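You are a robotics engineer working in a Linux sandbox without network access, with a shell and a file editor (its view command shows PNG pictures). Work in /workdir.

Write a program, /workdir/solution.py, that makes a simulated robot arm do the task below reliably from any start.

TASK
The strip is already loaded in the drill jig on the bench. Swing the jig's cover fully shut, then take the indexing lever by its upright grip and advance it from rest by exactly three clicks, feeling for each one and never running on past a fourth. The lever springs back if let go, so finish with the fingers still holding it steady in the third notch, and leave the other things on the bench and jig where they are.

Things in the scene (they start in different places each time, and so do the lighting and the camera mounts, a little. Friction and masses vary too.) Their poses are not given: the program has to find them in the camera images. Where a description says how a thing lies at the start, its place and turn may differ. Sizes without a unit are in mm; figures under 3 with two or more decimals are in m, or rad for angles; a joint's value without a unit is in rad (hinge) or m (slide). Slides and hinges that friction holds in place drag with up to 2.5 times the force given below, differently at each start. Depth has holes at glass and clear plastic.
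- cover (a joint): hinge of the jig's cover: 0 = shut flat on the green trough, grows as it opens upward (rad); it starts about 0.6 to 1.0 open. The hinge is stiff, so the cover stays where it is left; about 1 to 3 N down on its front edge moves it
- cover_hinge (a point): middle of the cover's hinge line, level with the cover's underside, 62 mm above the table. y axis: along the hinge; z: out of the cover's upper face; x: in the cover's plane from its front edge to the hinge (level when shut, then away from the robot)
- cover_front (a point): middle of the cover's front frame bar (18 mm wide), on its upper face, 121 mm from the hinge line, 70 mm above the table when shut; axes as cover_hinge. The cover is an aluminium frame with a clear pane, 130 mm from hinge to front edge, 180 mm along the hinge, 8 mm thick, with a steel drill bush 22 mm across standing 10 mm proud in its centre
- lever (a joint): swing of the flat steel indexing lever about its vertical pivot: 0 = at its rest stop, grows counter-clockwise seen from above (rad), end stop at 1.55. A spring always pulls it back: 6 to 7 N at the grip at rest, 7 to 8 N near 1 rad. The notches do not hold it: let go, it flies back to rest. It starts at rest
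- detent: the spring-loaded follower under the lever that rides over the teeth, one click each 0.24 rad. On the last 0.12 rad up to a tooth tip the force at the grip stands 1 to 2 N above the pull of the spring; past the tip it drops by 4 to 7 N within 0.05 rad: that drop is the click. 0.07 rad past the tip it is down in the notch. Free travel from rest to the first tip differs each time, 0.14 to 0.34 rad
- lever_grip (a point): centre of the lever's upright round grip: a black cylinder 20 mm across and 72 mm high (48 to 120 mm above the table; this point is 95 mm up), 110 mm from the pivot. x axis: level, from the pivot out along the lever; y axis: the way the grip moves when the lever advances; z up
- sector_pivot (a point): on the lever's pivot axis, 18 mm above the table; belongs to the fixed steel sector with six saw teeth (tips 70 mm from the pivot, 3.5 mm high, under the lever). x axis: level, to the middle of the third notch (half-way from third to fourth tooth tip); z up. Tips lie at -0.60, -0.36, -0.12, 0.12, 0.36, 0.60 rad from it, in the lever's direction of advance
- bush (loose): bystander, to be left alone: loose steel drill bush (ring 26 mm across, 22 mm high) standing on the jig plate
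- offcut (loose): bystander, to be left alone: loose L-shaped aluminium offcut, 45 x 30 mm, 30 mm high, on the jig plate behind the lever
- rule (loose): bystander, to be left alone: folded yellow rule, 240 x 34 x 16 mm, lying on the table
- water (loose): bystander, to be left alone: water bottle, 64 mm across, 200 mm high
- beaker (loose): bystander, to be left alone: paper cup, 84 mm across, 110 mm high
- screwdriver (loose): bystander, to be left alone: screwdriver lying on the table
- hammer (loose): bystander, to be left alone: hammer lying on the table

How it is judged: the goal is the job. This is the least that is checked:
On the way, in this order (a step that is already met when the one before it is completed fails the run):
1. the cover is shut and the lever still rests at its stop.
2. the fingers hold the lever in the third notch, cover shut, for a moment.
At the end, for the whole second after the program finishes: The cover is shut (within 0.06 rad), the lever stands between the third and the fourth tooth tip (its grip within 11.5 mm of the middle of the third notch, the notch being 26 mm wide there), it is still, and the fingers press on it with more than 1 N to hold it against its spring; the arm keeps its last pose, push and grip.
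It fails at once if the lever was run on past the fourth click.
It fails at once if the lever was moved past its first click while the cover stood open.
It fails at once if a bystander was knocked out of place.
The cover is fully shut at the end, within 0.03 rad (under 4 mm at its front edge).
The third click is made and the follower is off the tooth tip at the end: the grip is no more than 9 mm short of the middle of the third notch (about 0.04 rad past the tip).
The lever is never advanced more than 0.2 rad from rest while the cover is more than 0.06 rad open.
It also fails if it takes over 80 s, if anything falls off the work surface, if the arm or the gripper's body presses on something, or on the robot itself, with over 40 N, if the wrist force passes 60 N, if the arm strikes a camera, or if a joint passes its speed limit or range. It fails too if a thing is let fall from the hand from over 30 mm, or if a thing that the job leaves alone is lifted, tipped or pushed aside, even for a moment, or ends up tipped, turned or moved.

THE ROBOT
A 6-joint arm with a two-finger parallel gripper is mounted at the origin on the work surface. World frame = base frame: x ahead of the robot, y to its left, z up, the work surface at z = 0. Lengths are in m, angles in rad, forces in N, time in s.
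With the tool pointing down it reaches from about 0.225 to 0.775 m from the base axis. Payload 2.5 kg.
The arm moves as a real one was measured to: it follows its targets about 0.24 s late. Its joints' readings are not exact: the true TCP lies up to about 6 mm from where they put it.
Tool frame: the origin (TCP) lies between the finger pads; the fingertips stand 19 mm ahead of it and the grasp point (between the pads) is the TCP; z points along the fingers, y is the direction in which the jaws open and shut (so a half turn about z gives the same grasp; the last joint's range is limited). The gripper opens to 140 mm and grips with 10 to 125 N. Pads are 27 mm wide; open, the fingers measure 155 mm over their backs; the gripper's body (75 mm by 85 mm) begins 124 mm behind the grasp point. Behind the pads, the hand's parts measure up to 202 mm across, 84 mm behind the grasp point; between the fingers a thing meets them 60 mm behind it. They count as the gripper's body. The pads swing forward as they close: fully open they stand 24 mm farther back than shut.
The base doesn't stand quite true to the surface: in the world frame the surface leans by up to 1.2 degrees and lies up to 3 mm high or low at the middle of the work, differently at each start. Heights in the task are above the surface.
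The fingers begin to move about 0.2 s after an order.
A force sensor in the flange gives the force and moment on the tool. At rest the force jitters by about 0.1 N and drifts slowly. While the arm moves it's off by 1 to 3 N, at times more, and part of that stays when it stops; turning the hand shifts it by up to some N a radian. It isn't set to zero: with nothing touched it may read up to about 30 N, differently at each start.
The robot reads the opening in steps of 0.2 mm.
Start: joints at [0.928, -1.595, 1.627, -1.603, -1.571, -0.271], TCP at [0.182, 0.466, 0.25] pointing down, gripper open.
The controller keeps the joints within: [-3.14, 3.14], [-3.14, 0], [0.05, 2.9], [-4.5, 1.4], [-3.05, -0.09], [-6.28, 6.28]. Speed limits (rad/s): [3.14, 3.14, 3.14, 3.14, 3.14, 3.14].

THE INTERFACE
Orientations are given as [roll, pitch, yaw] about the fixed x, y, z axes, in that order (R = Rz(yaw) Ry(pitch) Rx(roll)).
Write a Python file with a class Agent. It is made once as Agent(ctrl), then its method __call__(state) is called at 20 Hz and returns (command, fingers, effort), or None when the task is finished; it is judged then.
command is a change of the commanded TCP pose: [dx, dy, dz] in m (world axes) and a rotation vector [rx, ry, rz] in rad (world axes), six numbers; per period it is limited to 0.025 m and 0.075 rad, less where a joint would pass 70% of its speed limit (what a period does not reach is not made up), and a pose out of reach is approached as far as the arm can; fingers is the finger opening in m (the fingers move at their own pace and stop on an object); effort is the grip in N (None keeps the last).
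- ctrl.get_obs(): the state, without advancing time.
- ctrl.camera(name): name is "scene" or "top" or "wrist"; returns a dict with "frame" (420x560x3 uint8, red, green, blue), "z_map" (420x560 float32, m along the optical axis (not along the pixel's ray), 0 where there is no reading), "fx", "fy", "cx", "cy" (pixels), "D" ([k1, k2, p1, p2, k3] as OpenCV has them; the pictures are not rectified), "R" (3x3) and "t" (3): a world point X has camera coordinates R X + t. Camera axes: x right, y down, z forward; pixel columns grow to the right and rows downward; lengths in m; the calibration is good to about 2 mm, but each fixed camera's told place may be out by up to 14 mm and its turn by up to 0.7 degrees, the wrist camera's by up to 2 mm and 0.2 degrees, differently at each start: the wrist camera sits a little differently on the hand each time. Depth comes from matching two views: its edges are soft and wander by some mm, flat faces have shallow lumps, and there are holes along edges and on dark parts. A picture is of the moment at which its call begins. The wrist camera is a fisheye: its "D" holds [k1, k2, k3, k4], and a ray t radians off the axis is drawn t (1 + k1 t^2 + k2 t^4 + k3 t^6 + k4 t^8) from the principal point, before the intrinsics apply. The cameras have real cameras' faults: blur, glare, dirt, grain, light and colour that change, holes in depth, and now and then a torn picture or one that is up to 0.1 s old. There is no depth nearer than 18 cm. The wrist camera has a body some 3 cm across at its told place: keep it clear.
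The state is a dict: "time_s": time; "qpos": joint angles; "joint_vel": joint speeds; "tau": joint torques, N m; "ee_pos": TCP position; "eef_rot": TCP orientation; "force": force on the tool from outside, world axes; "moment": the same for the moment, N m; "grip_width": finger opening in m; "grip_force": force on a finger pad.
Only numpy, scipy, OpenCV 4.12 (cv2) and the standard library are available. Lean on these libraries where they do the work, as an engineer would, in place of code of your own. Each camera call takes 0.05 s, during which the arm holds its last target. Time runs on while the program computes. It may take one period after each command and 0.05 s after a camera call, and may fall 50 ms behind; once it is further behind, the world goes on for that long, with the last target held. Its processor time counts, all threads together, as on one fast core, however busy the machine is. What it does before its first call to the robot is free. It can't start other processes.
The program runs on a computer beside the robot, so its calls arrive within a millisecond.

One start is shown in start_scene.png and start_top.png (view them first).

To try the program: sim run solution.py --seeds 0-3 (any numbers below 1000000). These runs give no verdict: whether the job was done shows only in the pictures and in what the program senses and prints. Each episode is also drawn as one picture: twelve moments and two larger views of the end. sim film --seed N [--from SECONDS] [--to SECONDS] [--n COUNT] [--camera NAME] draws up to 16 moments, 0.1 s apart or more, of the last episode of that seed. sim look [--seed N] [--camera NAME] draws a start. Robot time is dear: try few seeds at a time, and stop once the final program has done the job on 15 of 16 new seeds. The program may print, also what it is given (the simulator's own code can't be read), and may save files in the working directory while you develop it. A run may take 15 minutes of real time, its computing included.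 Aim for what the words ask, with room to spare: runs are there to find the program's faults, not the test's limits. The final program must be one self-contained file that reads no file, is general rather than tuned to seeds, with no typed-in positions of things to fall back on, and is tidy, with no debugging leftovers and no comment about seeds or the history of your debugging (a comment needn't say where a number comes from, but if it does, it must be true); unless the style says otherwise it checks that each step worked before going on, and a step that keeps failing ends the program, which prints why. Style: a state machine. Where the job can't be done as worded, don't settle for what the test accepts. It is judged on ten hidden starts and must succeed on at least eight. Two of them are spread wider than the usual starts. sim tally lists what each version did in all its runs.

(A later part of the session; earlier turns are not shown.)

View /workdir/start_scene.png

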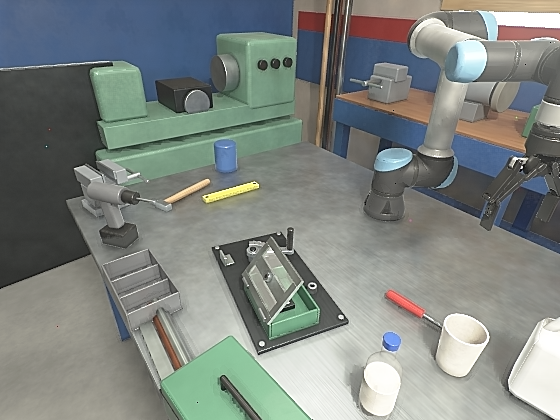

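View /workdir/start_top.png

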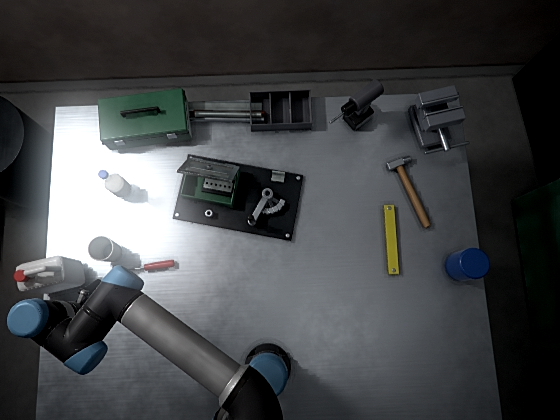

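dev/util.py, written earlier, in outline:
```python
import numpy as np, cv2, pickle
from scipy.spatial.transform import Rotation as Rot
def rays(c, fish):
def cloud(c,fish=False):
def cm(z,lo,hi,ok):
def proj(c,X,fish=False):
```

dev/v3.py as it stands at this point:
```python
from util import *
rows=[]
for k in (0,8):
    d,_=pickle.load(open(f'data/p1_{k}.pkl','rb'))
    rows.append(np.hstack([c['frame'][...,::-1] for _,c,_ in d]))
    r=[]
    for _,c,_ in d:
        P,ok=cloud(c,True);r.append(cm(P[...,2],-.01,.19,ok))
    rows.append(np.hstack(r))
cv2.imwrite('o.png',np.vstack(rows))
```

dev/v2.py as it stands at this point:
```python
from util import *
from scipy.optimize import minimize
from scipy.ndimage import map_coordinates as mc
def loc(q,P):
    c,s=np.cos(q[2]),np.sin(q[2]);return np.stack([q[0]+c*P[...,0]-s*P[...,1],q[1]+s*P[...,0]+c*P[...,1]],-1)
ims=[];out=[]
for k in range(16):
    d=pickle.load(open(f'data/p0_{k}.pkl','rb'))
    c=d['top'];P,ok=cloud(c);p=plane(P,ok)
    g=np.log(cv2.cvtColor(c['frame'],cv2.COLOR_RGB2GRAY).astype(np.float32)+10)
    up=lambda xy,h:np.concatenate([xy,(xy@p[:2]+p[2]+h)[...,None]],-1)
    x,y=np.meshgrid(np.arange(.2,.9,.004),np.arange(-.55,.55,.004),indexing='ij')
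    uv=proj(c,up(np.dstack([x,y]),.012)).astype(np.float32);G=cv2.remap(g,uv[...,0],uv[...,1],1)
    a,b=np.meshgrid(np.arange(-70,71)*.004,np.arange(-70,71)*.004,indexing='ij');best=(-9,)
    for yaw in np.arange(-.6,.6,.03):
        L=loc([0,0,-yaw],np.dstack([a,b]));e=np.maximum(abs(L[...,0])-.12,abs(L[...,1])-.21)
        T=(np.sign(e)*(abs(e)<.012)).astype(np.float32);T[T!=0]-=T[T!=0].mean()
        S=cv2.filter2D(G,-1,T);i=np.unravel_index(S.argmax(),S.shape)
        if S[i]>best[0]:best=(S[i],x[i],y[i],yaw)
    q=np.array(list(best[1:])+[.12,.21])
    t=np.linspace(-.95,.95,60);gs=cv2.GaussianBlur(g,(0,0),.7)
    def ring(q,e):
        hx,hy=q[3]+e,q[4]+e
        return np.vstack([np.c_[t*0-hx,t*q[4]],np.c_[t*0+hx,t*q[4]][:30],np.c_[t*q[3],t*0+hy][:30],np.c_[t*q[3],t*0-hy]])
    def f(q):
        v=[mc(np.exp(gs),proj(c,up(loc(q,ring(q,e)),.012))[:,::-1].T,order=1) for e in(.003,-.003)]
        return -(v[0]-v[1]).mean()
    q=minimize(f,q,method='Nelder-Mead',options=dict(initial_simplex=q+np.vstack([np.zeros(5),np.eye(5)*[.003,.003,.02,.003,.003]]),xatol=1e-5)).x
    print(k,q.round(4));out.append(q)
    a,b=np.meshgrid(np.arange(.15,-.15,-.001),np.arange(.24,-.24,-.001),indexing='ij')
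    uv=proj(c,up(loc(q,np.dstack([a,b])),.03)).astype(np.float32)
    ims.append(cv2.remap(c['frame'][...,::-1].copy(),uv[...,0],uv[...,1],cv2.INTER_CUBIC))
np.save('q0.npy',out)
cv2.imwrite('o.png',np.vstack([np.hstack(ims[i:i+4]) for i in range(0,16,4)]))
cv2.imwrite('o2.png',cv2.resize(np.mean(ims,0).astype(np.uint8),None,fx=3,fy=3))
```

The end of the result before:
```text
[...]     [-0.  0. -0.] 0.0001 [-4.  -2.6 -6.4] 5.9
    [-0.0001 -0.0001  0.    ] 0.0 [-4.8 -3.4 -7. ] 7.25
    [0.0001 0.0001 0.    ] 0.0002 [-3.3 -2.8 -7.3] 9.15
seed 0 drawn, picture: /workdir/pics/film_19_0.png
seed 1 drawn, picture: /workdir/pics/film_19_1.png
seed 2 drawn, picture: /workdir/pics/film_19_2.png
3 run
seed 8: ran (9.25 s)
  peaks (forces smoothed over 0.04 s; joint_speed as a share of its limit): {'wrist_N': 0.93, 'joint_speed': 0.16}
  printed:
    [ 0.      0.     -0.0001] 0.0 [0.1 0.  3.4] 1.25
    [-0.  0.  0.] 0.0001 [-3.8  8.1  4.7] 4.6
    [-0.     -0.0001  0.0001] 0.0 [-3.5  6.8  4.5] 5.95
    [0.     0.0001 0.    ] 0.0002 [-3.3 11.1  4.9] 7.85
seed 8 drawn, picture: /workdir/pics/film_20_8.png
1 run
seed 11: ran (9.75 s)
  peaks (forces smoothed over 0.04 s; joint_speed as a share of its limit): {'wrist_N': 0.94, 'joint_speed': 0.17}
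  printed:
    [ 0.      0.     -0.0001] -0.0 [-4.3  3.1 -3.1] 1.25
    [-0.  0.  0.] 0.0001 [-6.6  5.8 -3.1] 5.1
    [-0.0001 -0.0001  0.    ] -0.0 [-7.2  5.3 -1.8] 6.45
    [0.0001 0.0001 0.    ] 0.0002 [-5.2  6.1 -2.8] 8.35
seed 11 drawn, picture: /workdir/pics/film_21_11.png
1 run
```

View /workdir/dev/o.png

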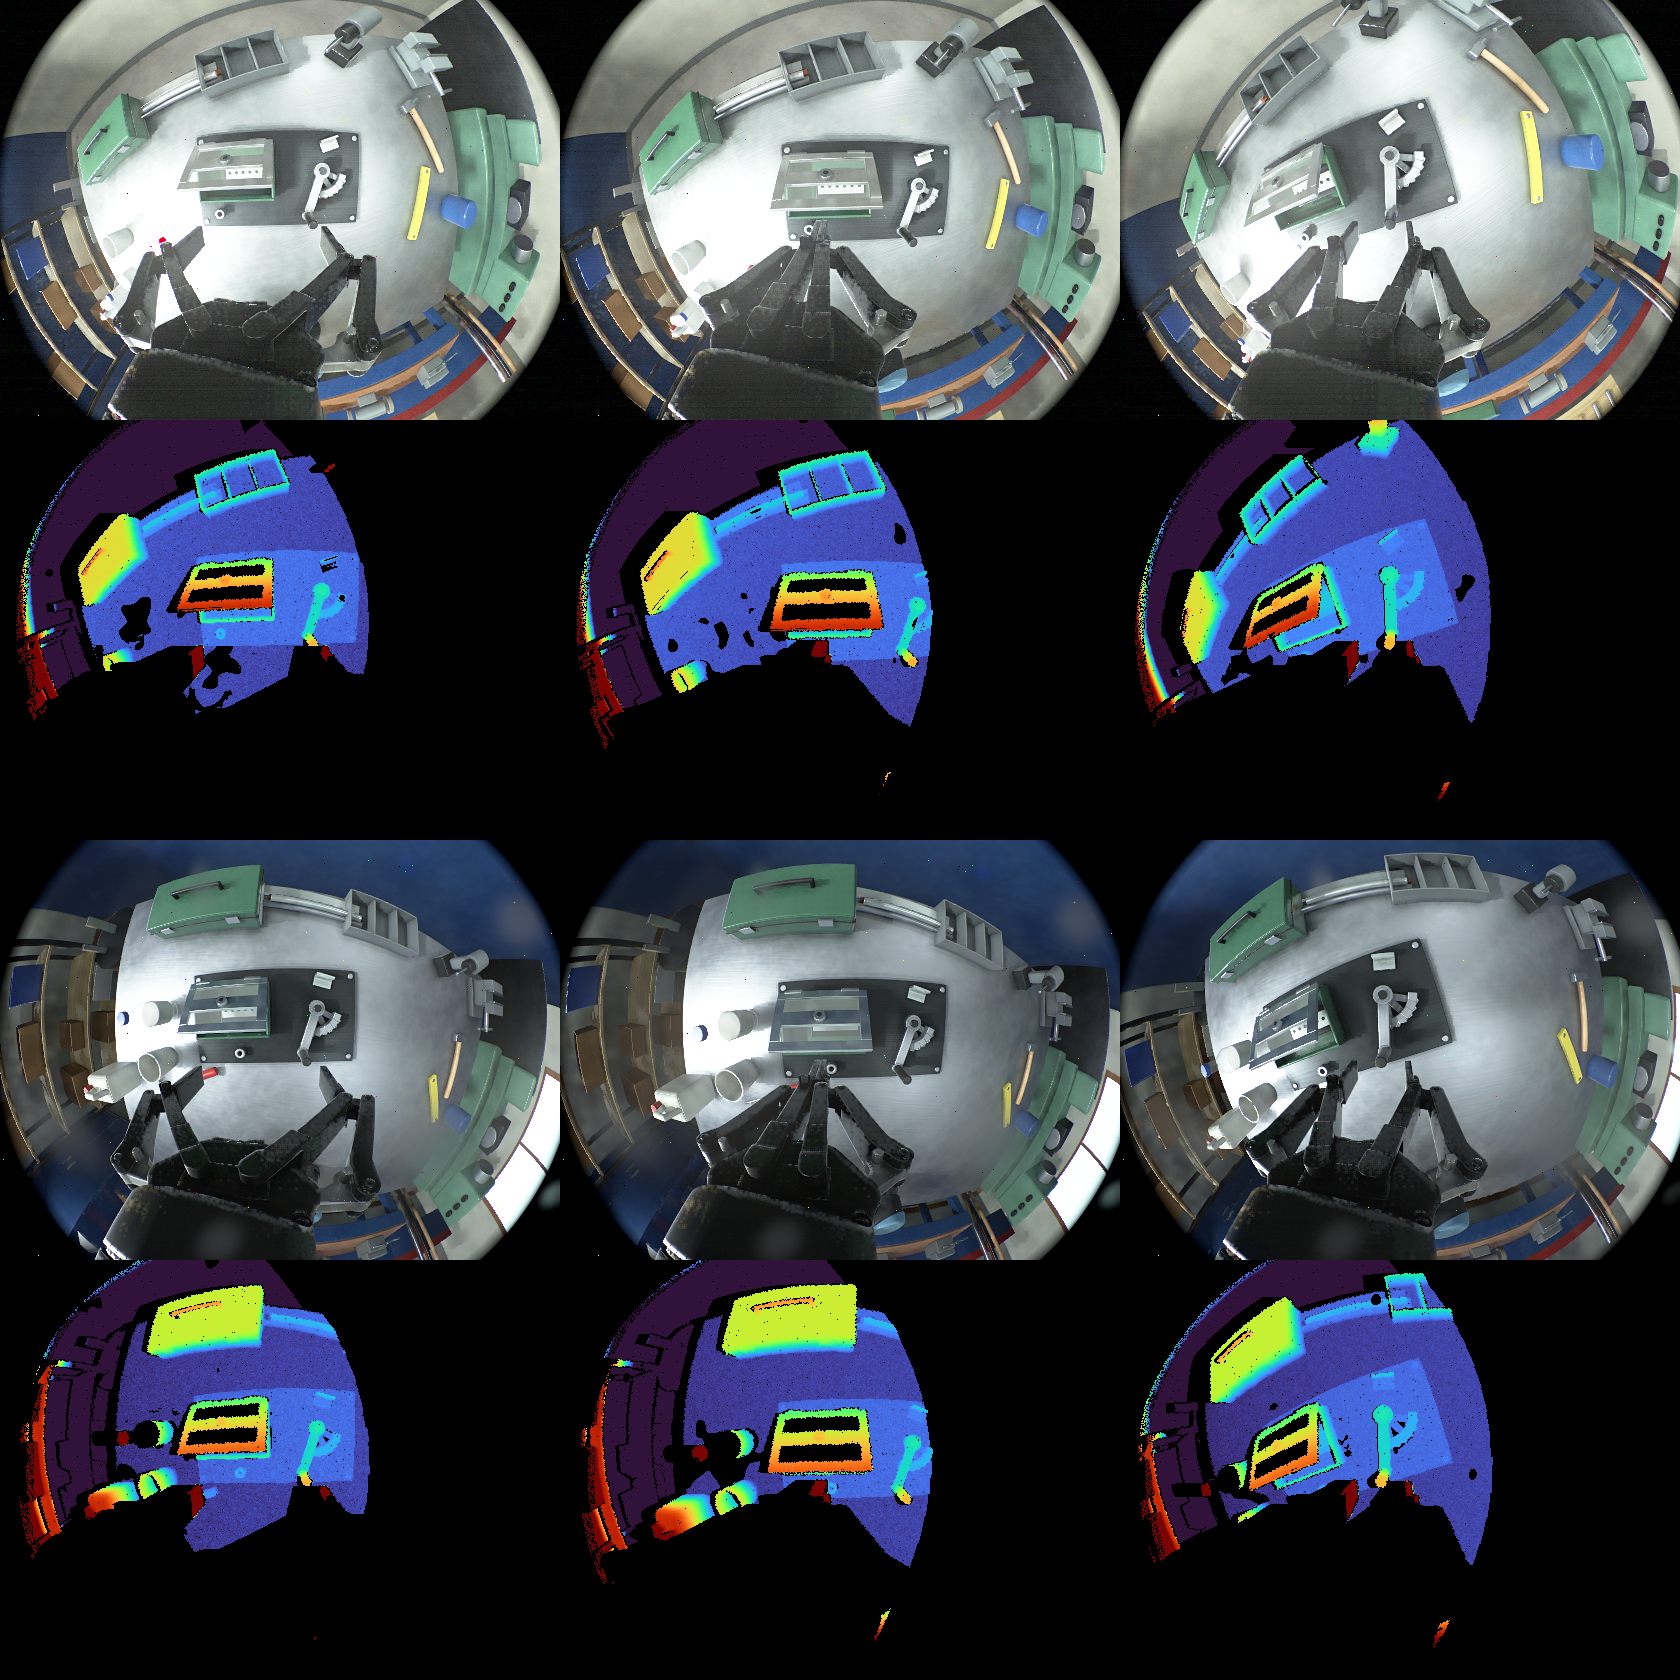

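```bash
cd /workdir/dev; cat > v4.py <<'E'
from util import *
import matplotlib; matplotlib.use('Agg'); import matplotlib.pyplot as plt
E
python3 v4.py; cat > v4.py <<'E'
from util import *
from scipy.optimize import minimize
from scipy.ndimage import map_coordinates as mc
Q=np.load('q0.npy')
def loc(q,P):
    c,s=np.cos(q[2]),np.sin(q[2]);return np.stack([q[0]+c*P[...,0]-s*P[...,1],q[1]+s*P[...,0]+c*P[...,1]],-1)
rows=[]
for k in (0,2,8):
  d,_=pickle.load(open(f'data/p1_{k}.pkl','rb'));row=[]
  for j,(st,c,_) in enumerate(d):
    P,ok=cloud(c,True);p=plane(P,ok)
    up=lambda xy,h:np.concatenate([xy,(xy@p[:2]+p[2]+h)[...,None]],-1)
    g=cv2.GaussianBlur(cv2.cvtColor(c['frame'],cv2.COLOR_RGB2GRAY).astype(np.float32),(0,0),1.)
    t=np.linspace(-.95,.95,60)
    def ring(q,e):
        hx,hy=.12+e,.21+e
        return np.vstack([np.c_[t*0-hx,t*.21],np.c_[t*0+hx,t*.21][:30],np.c_[t*.12,t*0+hy][:10],np.c_[t*.12,t*0-hy]])
    q=Q[k][:3]
    for w in(.015,.006,.003):
        f=lambda q:-np.subtract(*[mc(g,proj(c,up(loc(q,ring(q,e)),.012),True)[:,::-1].T,order=1) for e in(w,-w)]).mean()
        q=minimize(f,q,method='Nelder-Mead',options=dict(initial_simplex=q+np.vstack([np.zeros(3),np.eye(3)*[.003,.003,.02]]),xatol=1e-5)).x
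    L=np.dstack([loc([0,0,-q[2]],P[...,:2]-q[:2]),P[...,2]-P[...,:2]@p[:2]-p[2]])[ok]
    def med(x0,x1,y0,y1): 
        m=(L[:,0]>x0)&(L[:,0]<x1)&(L[:,1]>y0)&(L[:,1]<y1);return np.round(np.median(L[m,2]),4) if m.any() else None
    m=(L[:,2]>.112)&(abs(L[:,0]+.075)<.03)&(abs(L[:,1]+.067)<.03)&(L[:,2]<.13)
    print(k,j,q.round(4),(q-Q[k][:3]).round(4),p.round(4),'plate',med(-.1,.1,-.04,-.02),'hub',med(.02,.04,-.11,-.09),'lever',med(-.03,-.02,-.087,-.079),'grip',L[m].mean(0).round(4),m.sum())
    if j==1:
        m=(abs(L[:,1]-.1)<.07)&(L[:,0]>-.04)&(L[:,0]<.13)&(L[:,2]<.2)
        im=np.zeros((640,640,3),np.uint8)
        for v in np.arange(-.06,.2,.02):
            cv2.line(im,(int((v+.06)*3200),0),(int((v+.06)*3200),640),(60,60,60));cv2.line(im,(0,int(640-(v+.06)*3200)),(640,int(640-(v+.06)*3200)),(60,60,60))
        for x,y,z in L[m]: cv2.circle(im,(int((x+.06)*3200),int(640-z*3200)),1,(255,255,255),-1)
        row.append(im)
    if j==2:
        a,b=np.meshgrid(np.arange(320,-320,-1)/3200-.02,np.arange(320,-320,-1)/3200-.1,indexing='ij')
        uv=proj(c,up(loc(q,np.dstack([a,b])),.045),True).astype(np.float32)
        row.append(cv2.remap(c['frame'][...,::-1].copy(),uv[...,0],uv[...,1],cv2.INTER_CUBIC))
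        im=np.zeros((640,640,3),np.uint8);L=L[np.argsort(L[:,2])];col=cm(L[:,2:],0,.13,np.ones((len(L),1),bool))[:,0]
        for (x,y,z),cc in zip(L,col):
            if abs(x)<.2 and abs(y)<.3: cv2.circle(im,(int(320-(y+.1)*3200),int(320-(x+.02)*3200)),3,cc.tolist(),-1)
        row.append(im)
  rows.append(np.hstack(row))
cv2.imwrite('o.png',np.vstack(rows))
E
python3 v4.py
```

View /workdir/dev/o.png

```text
0 0 [ 0.5559 -0.079  -0.2538] [-0.0019  0.0025  0.0252] [ 0.0024 -0.0102  0.008 ] plate 0.0067 hub 0.0448 lever 0.0422 grip [-0.0838 -0.0684  0.1143] 31
0 1 [ 0.5556 -0.0802 -0.2507] [-0.0022  0.0013  0.0283] [0.0062 0.0036 0.0036] plate 0.0106 hub 0.0482 lever 0.0227 grip [-0.0846 -0.0664  0.1179] 61
0 2 [ 0.5525 -0.0829 -0.2567] [-0.0053 -0.0014  0.0224] [0.0038 0.0113 0.0052] plate 0.0114 hub 0.0515 lever 0.0468 grip [-0.0843 -0.0656  0.1184] 105
2 0 [ 0.5224  0.1717 -0.1227] [ 0.0138 -0.0137  0.0066] [-0.0137 -0.0316  0.0178] plate 0.0069 hub 0.0449 lever 0.0381 grip [-0.0807 -0.0701  0.1138] 50
2 1 [ 0.5223  0.1685 -0.1041] [ 0.0138 -0.017   0.0253] [-0.0089 -0.0053  0.007 ] plate 0.0115 hub 0.0504 lever 0.0245 grip [-0.081  -0.0642  0.1184] 62
2 2 [ 0.5225  0.1666 -0.1185] [ 0.0139 -0.0189  0.0109] [-0.0173  0.0169  0.012 ] plate 0.008 hub 0.0506 lever 0.0448 grip [-0.0819 -0.0658  0.1154] 101
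8 0 [0.5683 0.1817 0.1795] [-0.0002  0.0148  0.0244] [ 0.013  -0.0399  0.0086] plate 0.0049 hub 0.0421 lever 0.0379 grip [-0.0871 -0.0695  0.1132] 23
8 1 [0.5677 0.1854 0.1859] [-0.0008  0.0185  0.0308] [ 0.0302 -0.0372 -0.0027] plate 0.0064 hub 0.037 lever 0.0257 grip [-0.0837 -0.0706  0.1144] 48
8 2 [0.5709 0.1689 0.1598] [0.0023 0.002  0.0047] [0.0004 0.0331 0.0071] plate 0.0027 hub 0.0428 lever 0.0411 grip [-0.0861 -0.0597  0.1127] 40
Traceback (most recent call last):
  File "/workdir/dev/v4.py", line 2, in <module>
    import matplotlib; matplotlib.use('Agg'); import matplotlib.pyplot as plt
    ^^^^^^^^^^^^^^^^^
ModuleNotFoundError: No module named 'matplotlib'
```

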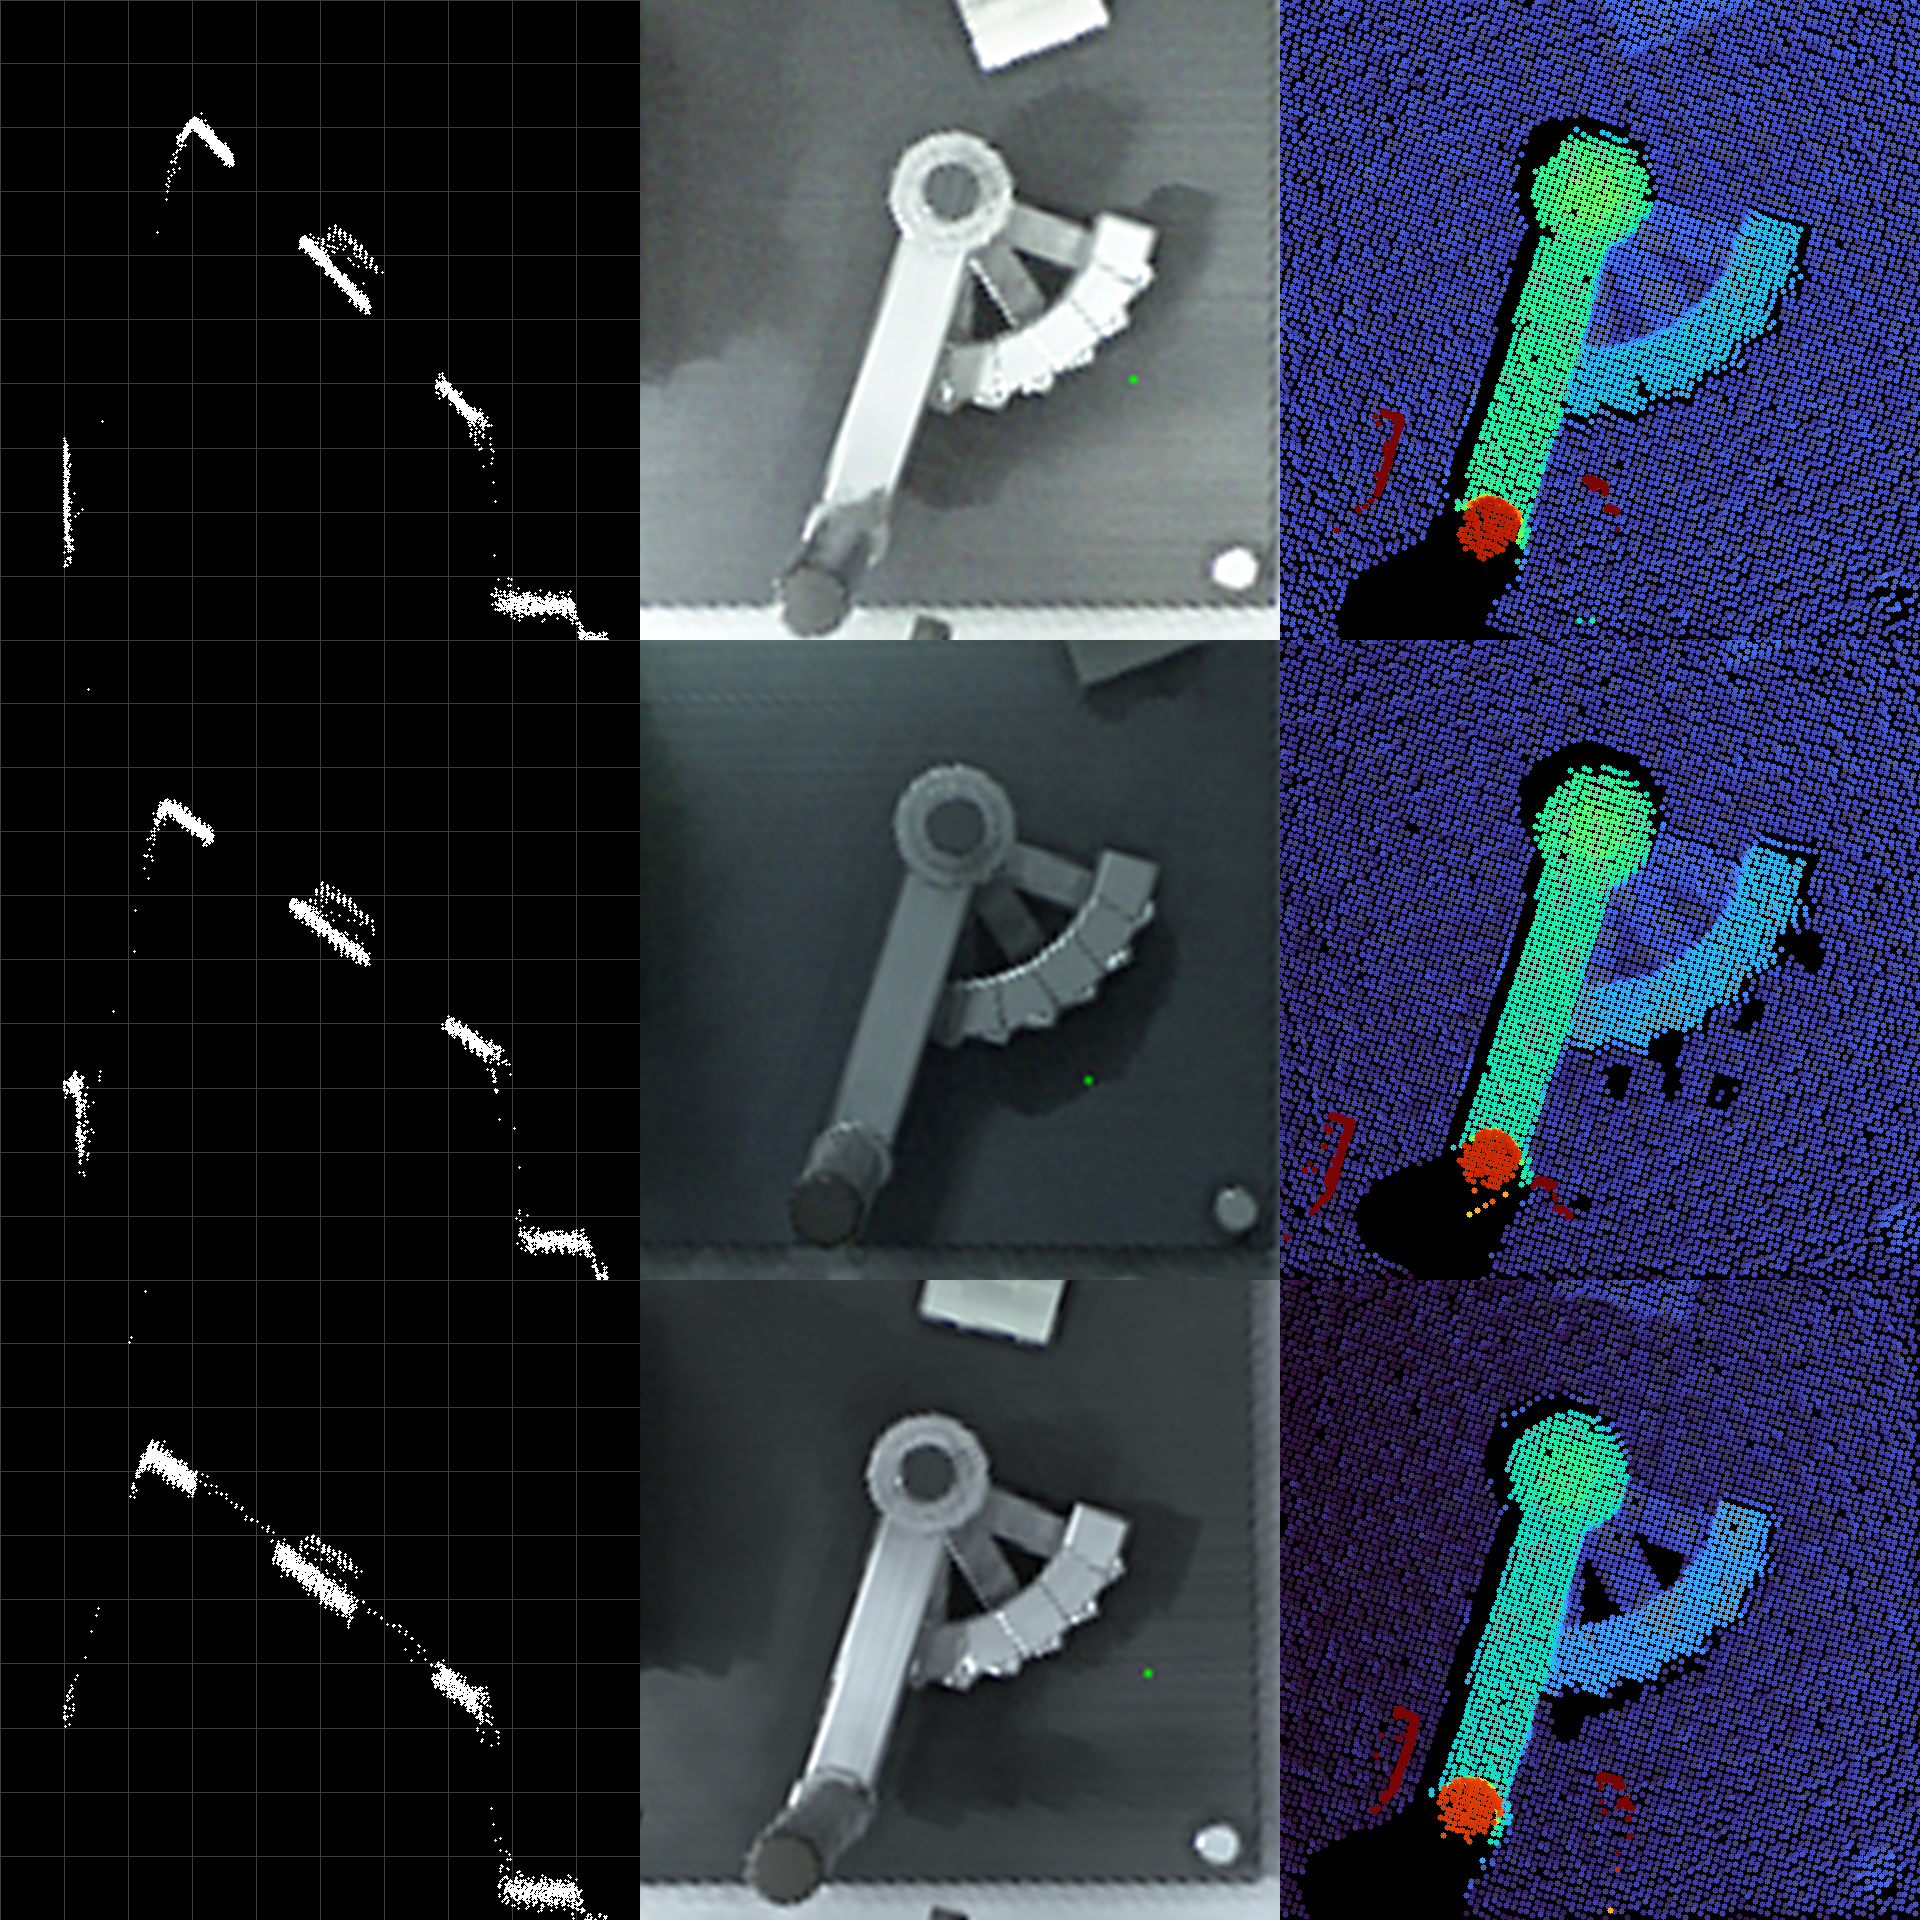

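```bash
cd /workdir/dev; cat > perc.py <<'E'
import cv2
import numpy as np
from scipy.ndimage import map_coordinates
from scipy.optimize import least_squares, minimize

PLATE_HALF = np.array([0.120, 0.210])
PLATE_TOP = 0.012


def turn(angle):
    c, s = np.cos(angle), np.sin(angle)
    return np.array([[c, -s, 0.0], [s, c, 0.0], [0.0, 0.0, 1.0]])


class View:
    """The median of a few pictures from one still camera, with its point cloud."""

    def __init__(self, shots, fisheye):
        cam = shots[-1]
        self.fisheye = fisheye
        self.R, self.t = np.asarray(cam["R"], float), np.asarray(cam["t"], float)
        self.K = np.array([[cam["fx"], 0, cam["cx"]], [0, cam["fy"], cam["cy"]], [0, 0, 1.0]])
        self.D = np.asarray(cam["D"], float)
        greys = [cv2.cvtColor(s["frame"], cv2.COLOR_RGB2GRAY) for s in shots]
        self.grey = cv2.GaussianBlur(np.median(greys, axis=0).astype(np.float32), (0, 0), 0.7)
        depth = np.median([s["z_map"] for s in shots], axis=0)
        rows, cols = np.nonzero(depth > 0)
        pixels = np.stack([cols, rows], -1).astype(float)[None]
        undistort = cv2.fisheye.undistortPoints if fisheye else cv2.undistortPoints
        rays = undistort(pixels, self.K, self.D).reshape(-1, 2)
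        points = np.c_[rays, np.ones(len(rays))] * depth[rows, cols, None]
        self.cloud = (points[np.hypot(*rays.T) < 2.0] - self.t) @ self.R

    def brightness(self, points):
        """Grey value at which each world point is drawn."""
        local = points.reshape(1, -1, 3) @ self.R.T + self.t
        project = cv2.fisheye.projectPoints if self.fisheye else cv2.projectPoints
        uv = project(local, np.zeros(3), np.zeros(3), self.K, self.D)[0].reshape(-1, 2)
        return map_coordinates(self.grey, uv[:, ::-1].T, order=1, mode="nearest").reshape(points.shape[:-1])


class Frame:
    """A frame lying on the bench z = a x + b y + c, at (x, y) and turned by yaw."""

    def __init__(self, plane, x=0.0, y=0.0, yaw=0.0):
        self.plane, self.yaw = plane, yaw
        self.origin = np.array([x, y, plane @ [x, y, 1.0]])
        up = np.array([-plane[0], -plane[1], 1.0])
        up /= np.linalg.norm(up)
        ahead = turn(yaw)[:, 0]
        ahead = ahead - up * (ahead @ up)
        ahead /= np.linalg.norm(ahead)
        self.R = np.column_stack([ahead, np.cross(up, ahead), up])

    def world(self, points):
        return np.asarray(points) @ self.R.T + self.origin

    def local(self, points):
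        return (np.asarray(points) - self.origin) @ self.R


def fit_plane(points):
    """Plane z = a x + b y + c through the bulk of the points."""
    points = points[:: max(1, len(points) // 5000)]
    A = np.c_[points[:, :2], np.ones(len(points))]
    plane = np.array([0.0, 0.0, np.median(points[:, 2])])
    for band in (0.015, 0.010, 0.007, 0.005, 0.005):
        near = np.abs(A @ plane - points[:, 2]) < band
        plane = np.linalg.lstsq(A[near], points[near, 2], rcond=None)[0]
    return plane


def search_plate(view, plane):
    """Best place and turn of a dark rectangle of the plate's size on the lighter bench."""
    cell, half = 0.005, 130
    span = np.arange(-half, half + 1) * cell
    x, y = np.meshgrid(span + 0.5, span, indexing="ij")
    z = plane[0] * x + plane[1] * y + plane[2] + PLATE_TOP
    image = np.log(view.brightness(np.dstack([x, y, z])) + 10.0)
    hx, hy = np.round(PLATE_HALF / cell).astype(int)
    best = (-np.inf, None)
    for yaw in np.arange(-0.9, 0.901, 0.03):
        warp = cv2.getRotationMatrix2D((half, half), -np.degrees(yaw), 1.0)
        turned = cv2.warpAffine(image, warp, image.shape, borderMode=cv2.BORDER_REPLICATE)
        score = np.zeros_like(turned)
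        for axis, reach, size in ((0, hx, (2 * hy + 1, 1)), (1, hy, (1, 2 * hx + 1))):
            step = np.roll(turned, -2, axis) - np.roll(turned, 2, axis)
            step = cv2.blur(np.tanh(step / 0.3), size)
            score += np.roll(step, -reach, axis) - np.roll(step, reach, axis)
        i, j = np.unravel_index(score.argmax(), score.shape)
        if score[i, j] > best[0]:
            centre = turn(yaw)[:2, :2] @ [span[i], span[j]] + [0.5, 0.0]
            best = (score[i, j], np.r_[centre, yaw])
    return best[1], best[0] / 4


def refine_plate(view, plane, pose):
    """Pull the plate's outline onto the edges in the picture."""
    s = np.linspace(-0.95, 0.95, 50)
    one = np.ones_like(s)
    sides = [(-one, s, (-1, 0)), (one, s, (1, 0)), (s, -one, (0, -1)), (s, one, (0, 1))]
    rim = np.vstack([np.c_[u * PLATE_HALF[0], v * PLATE_HALF[1], one * PLATE_TOP] for u, v, _ in sides])
    out = np.vstack([np.tile([*n, 0.0], (len(s), 1)) for _, _, n in sides])

    def cost(p, width):
        grey = view.brightness(Frame(plane, *p).world(np.stack([rim + width * out, rim - width * out])))
        return -np.mean(np.tanh((grey[0] - grey[1]) / (grey[0] + grey[1] + 20.0) * 2))

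    for width in (0.005, 0.002):
        simplex = pose + np.vstack([np.zeros(3), np.diag([0.003, 0.003, 0.015])])
        pose = minimize(cost, pose, args=(width,), method="Nelder-Mead",
                        options=dict(initial_simplex=simplex, xatol=1e-4, fatol=1e-4)).x
    return pose


def find_jig(view):
    cloud = view.cloud
    low = cloud[(np.abs(cloud[:, 2]) < 0.05) & (np.hypot(cloud[:, 0] - 0.5, cloud[:, 1]) < 0.45)]
    plane = fit_plane(low)
    pose, score = search_plate(view, plane)
    outside = np.max(np.abs(Frame(plane, *pose).local(low)[:, :2]) - PLATE_HALF, axis=1)
    plane = fit_plane(low[(outside > 0.02) & (outside < 0.15)])
    return Frame(plane, *refine_plate(view, plane, pose)), score
E
cat > v5.py <<'E'
from perc import *
import pickle,time
Q=np.load('q0.npy')
for k in range(16):
    d=pickle.load(open(f'data/p0_{k}.pkl','rb'));t=time.time()
    J,s=find_jig(View([d['top']],False));t=time.time()-t
    J2,s2=find_jig(View([d['scene']],False))
    print(k,(np.r_[J.origin[:2],J.yaw]-Q[k][:3]).round(4),round(s,2),(np.r_[J2.origin[:2],J2.yaw]-Q[k][:3]).round(4),round(s2,2),round(t,2))
for k in (0,1,2,8,11):
  d,_=pickle.load(open(f'data/p1_{k}.pkl','rb'))
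  for j,(st,c,c2) in enumerate(d):
    V=View([c],True);J,s=find_jig(V);L=J.local(V.cloud)
    def med(x0,x1,y0,y1): 
        m=(L[:,0]>x0)&(L[:,0]<x1)&(L[:,1]>y0)&(L[:,1]<y1);return np.round(np.median(L[m,2]),4) if m.any() else None
    m=(L[:,2]>.114)&(abs(L[:,0]+.075)<.03)&(abs(L[:,1]+.067)<.03)&(L[:,2]<.13)
    h=(L[:,2]>.042)&(np.hypot(L[:,0]-.025,L[:,1]+.1)<.025)
    cv=(abs(L[:,1]-.1)<.12)&(L[:,0]>-.04)&(L[:,0]<.13)&(L[:,2]<.2)&(L[:,2]>.08)
    C=L[cv];a,b=np.polyfit(C[:,0],C[:,2],1)
    for i in range(4):
        w=abs(a*C[:,0]+b-C[:,2])<.004;a,b=np.polyfit(C[w,0],C[w,2],1)
    th=np.arctan(-a);hx=(.062+.008/np.cos(th)-b)/a
    print(k,j,round(s,2),np.r_[J.origin,J.yaw].round(4),J.plane.round(3),'plate',med(-.1,.1,-.04,-.02),'hub',med(.02,.03,-.105,-.095),'lev',med(-.03,-.02,-.087,-.079),'grip',L[m].mean(0).round(4),'th %.3f hx %.4f'%(th,hx),np.percentile(C[w,1],[1,99]).round(3))
E
python3 v5.py
```

```text
0 [ 0.0001  0.0001 -0.0005] 0.83 [-0.0135  0.0086  0.0012] 0.78 0.11
1 [ 0.0006  0.0003 -0.0001] 0.92 [-0.0126  0.0187 -0.0015] 0.85 0.09
2 [-0.0001  0.0003 -0.0032] 0.85 [ 0.5747 -0.6847  0.1244] 0.68 0.09
3 [ 0.0006 -0.0004  0.0011] 0.89 [0.0094 0.0215 0.0165] 0.79 0.1
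4 [ 0.0002 -0.     -0.0005] 0.85 [0.0106 0.01   0.0119] 0.79 0.1
5 [0.     0.0002 0.003 ] 0.88 [0.0117 0.0036 0.0132] 0.77 0.11
6 [0.0002 0.0005 0.0017] 0.88 [-0.0074  0.0151 -0.0137] 0.84 0.1
7 [-0.0002 -0.0001  0.0046] 0.91 [ 0.0177  0.0159 -0.0047] 0.84 0.1
8 [0.0002 0.0006 0.0026] 0.91 [0.0142 0.0069 0.0022] 0.83 0.11
9 [-0.0002  0.      0.0022] 0.91 [ 0.0067  0.0174 -0.0058] 0.75 0.1
10 [ 0.0009 -0.0006 -0.0021] 0.93 [-0.0141  0.0098  0.0092] 0.88 0.1
11 [0.0002 0.0009 0.0021] 0.78 [0.0209 0.0005 0.0041] 0.89 0.1
12 [0.0007 0.0002 0.0004] 0.86 [ 0.0029 -0.0028  0.0029] 0.88 0.1
13 [0.0004 0.0005 0.0005] 0.95 [ 0.0118  0.0024 -0.0027] 0.82 0.1
14 [0.0001 0.0002 0.0016] 0.93 [-0.0171 -0.0002 -0.0063] 0.85 0.1
15 [0.0006 0.0015 0.003 ] 0.9 [ 0.0014  0.0025 -0.0111] 0.9 0.09
0 0 0.79 [ 0.5541 -0.0809  0.0052 -0.2555] [0.006 0.007 0.002] plate 0.0122 hub 0.0554 lev 0.0485 grip [-0.0818 -0.066   0.1193] th 0.817 hx 0.0851 [0.013 0.189]
0 1 0.72 [ 0.5554 -0.0807  0.0054 -0.255 ] [0.007 0.007 0.002] plate 0.0121 hub 0.0553 lev 0.0457 grip [-0.0838 -0.0652  0.1195] th 0.820 hx 0.0844 [0.012 0.188]
numpy/_core/fromnumeric.py:3860: RuntimeWarning: Mean of empty slice.
  return _methods._mean(a, axis=axis, dtype=dtype,
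numpy/_core/_methods.py:144: RuntimeWarning: invalid value encountered in scalar divide
  ret = ret.dtype.type(ret / rcount)
Traceback (most recent call last):
  File "/workdir/dev/v5.py", line 18, in <module>
    C=L[cv];a,b=np.polyfit(C[:,0],C[:,2],1)
                ~~~~~~~~~~^^^^^^^^^^^^^^^^^
TypeError: expected non-empty vector for x
```

```bash
cd /workdir/dev; python3 - <<'E'
s=open('perc.py').read()
s=s.replace('def search_plate(view, plane):','def search_plate(view, plane, near, radius, yaws):')
s=s.replace('cell, half = 0.005, 130','cell = 0.005\n    half = int((radius + 0.25) / cell)')
s=s.replace('span + 0.5, span,','span + near[0], span + near[1],').replace('np.arange(-0.9, 0.901, 0.03)','yaws').replace('+ [0.5, 0.0]','+ near')
s=s.replace("        i, j = np.unr","        score[np.hypot(x - near[0], y - near[1]) > radius] = -np.inf\n        i, j = np.unr")
s=s[:s.index('def find_jig')]+'''
def bench_around(view, jig):
    local = jig.local(view.cloud)
    outside = np.max(np.abs(local[:, :2]) - PLATE_HALF, axis=1)
    return fit_plane(view.cloud[(outside > 0.025) & (outside < 0.15) & (np.abs(local[:, 2]) < 0.04)])


def find_jig(view, guess=None):
    if guess is None:
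        c = view.cloud
        plane = fit_plane(c[(np.abs(c[:, 2]) < 0.05) & (np.hypot(c[:, 0] - 0.5, c[:, 1]) < 0.45)])
        pose, score = search_plate(view, plane, np.array([0.5, 0.0]), 0.42, np.arange(-0.9, 0.91, 0.03))
    else:
        plane = bench_around(view, guess)
        pose, score = search_plate(view, plane, guess.origin[:2], 0.06, guess.yaw + np.arange(-0.1, 0.11, 0.02))
    plane = bench_around(view, Frame(plane, *pose))
    return Frame(plane, *refine_plate(view, plane, pose)), score
'''
open('perc.py','w').write(s)
s=open('v5.py').read()
s=s.replace("J,s=find_jig(V);","J,s=find_jig(V,find_jig(View([pickle.load(open(f'data/p0_{k}.pkl','rb'))['top']],False))[0]);").replace('range(16)','[2]')
open('v5.py','w').write(s)
E
python3 v5.py
```

```text
2 [-0.0001  0.0003 -0.0031] 0.85 [ 0.0246 -0.0167 -0.0027] 0.68 0.17
0 0 0.79 [ 0.5541 -0.0809  0.0051 -0.2556] [0.006 0.007 0.002] plate 0.0122 hub 0.0555 lev 0.0486 grip [-0.0818 -0.066   0.1194] th 0.817 hx 0.0851 [0.013 0.189]
0 1 0.72 [ 0.5554 -0.0806  0.0054 -0.255 ] [0.007 0.007 0.002] plate 0.0121 hub 0.0553 lev 0.0457 grip [-0.0837 -0.0652  0.1195] th 0.821 hx 0.0843 [0.012 0.188]
0 2 0.57 [ 0.5525 -0.0808  0.005  -0.2551] [0.005 0.006 0.003] plate 0.0126 hub 0.0557 lev 0.0477 grip [-0.0837 -0.0667  0.1198] th 0.819 hx 0.0849 [0.011 0.189]
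1 0 0.76 [ 0.6091 -0.0865  0.0035 -0.2115] [ 0.011  0.005 -0.003] plate 0.0119 hub 0.0553 lev 0.0493 grip [-0.0788 -0.0664  0.1182] th 0.712 hx 0.0847 [0.011 0.187]
1 1 0.72 [ 0.6105 -0.0855  0.0041 -0.213 ] [ 0.012  0.005 -0.003] plate 0.0118 hub 0.0553 lev 0.0466 grip [-0.0836 -0.0667  0.1184] th 0.714 hx 0.0840 [0.011 0.186]
1 2 0.61 [ 0.6073 -0.0864  0.0026 -0.2128] [ 0.008  0.005 -0.002] plate 0.0124 hub 0.0552 lev 0.0475 grip [-0.0805 -0.0659  0.1191] th 0.712 hx 0.0847 [0.01  0.187]
2 0 0.72 [ 0.5229  0.1677  0.0006 -0.1228] [-0.009 -0.004  0.006] plate 0.0126 hub 0.0561 lev 0.0469 grip [-0.0821 -0.067   0.1197] th 0.658 hx 0.0870 [0.012 0.189]
2 1 0.59 [ 0.5237  0.1675  0.0008 -0.1147] [-0.009 -0.003  0.006] plate 0.0122 hub 0.0564 lev 0.0451 grip [-0.0832 -0.0648  0.1196] th 0.659 hx 0.0874 [0.012 0.189]
2 2 0.65 [ 0.5223  0.1675  0.0007 -0.1212] [-0.01  -0.005  0.007] plate 0.0126 hub 0.0559 lev 0.0484 grip [-0.0826 -0.0678  0.1199] th 0.658 hx 0.0868 [0.011 0.189]
8 0 0.8 [0.5685 0.1783 0.0027 0.1734] [ 0.001 -0.007  0.003] plate 0.0119 hub 0.0554 lev 0.0478 grip [-0.0837 -0.0674  0.1194] th 0.644 hx 0.0848 [0.011 0.187]
8 1 0.72 [0.5692 0.1792 0.0032 0.176 ] [ 0.002 -0.006  0.003] plate 0.012 hub 0.0547 lev 0.0454 grip [-0.0829 -0.0663  0.1188] th 0.645 hx 0.0848 [0.012 0.187]
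8 2 0.63 [0.5667 0.1775 0.0019 0.1791] [ 0.    -0.009  0.003] plate 0.0121 hub 0.0556 lev 0.0476 grip [-0.0832 -0.0677  0.1194] th 0.644 hx 0.0858 [0.01  0.187]
11 0 0.87 [ 0.5436  0.0976  0.0006 -0.2484] [ 0.015 -0.014 -0.006] plate 0.0119 hub 0.0553 lev 0.048 grip [-0.0834 -0.0667  0.1189] th 0.978 hx 0.0848 [0.011 0.187]
11 1 0.83 [ 0.5446  0.098   0.0009 -0.2485] [ 0.015 -0.013 -0.006] plate 0.0118 hub 0.0561 lev 0.0477 grip [-0.0836 -0.0649  0.1182] th 0.979 hx 0.0847 [0.012 0.187]
11 2 0.74 [ 5.418e-01  9.800e-02 -3.000e-04 -2.488e-01] [ 0.013 -0.015 -0.006] plate 0.0118 hub 0.0548 lev 0.0477 grip [-0.0834 -0.068   0.1192] th 0.977 hx 0.0850 [0.01  0.186]
```

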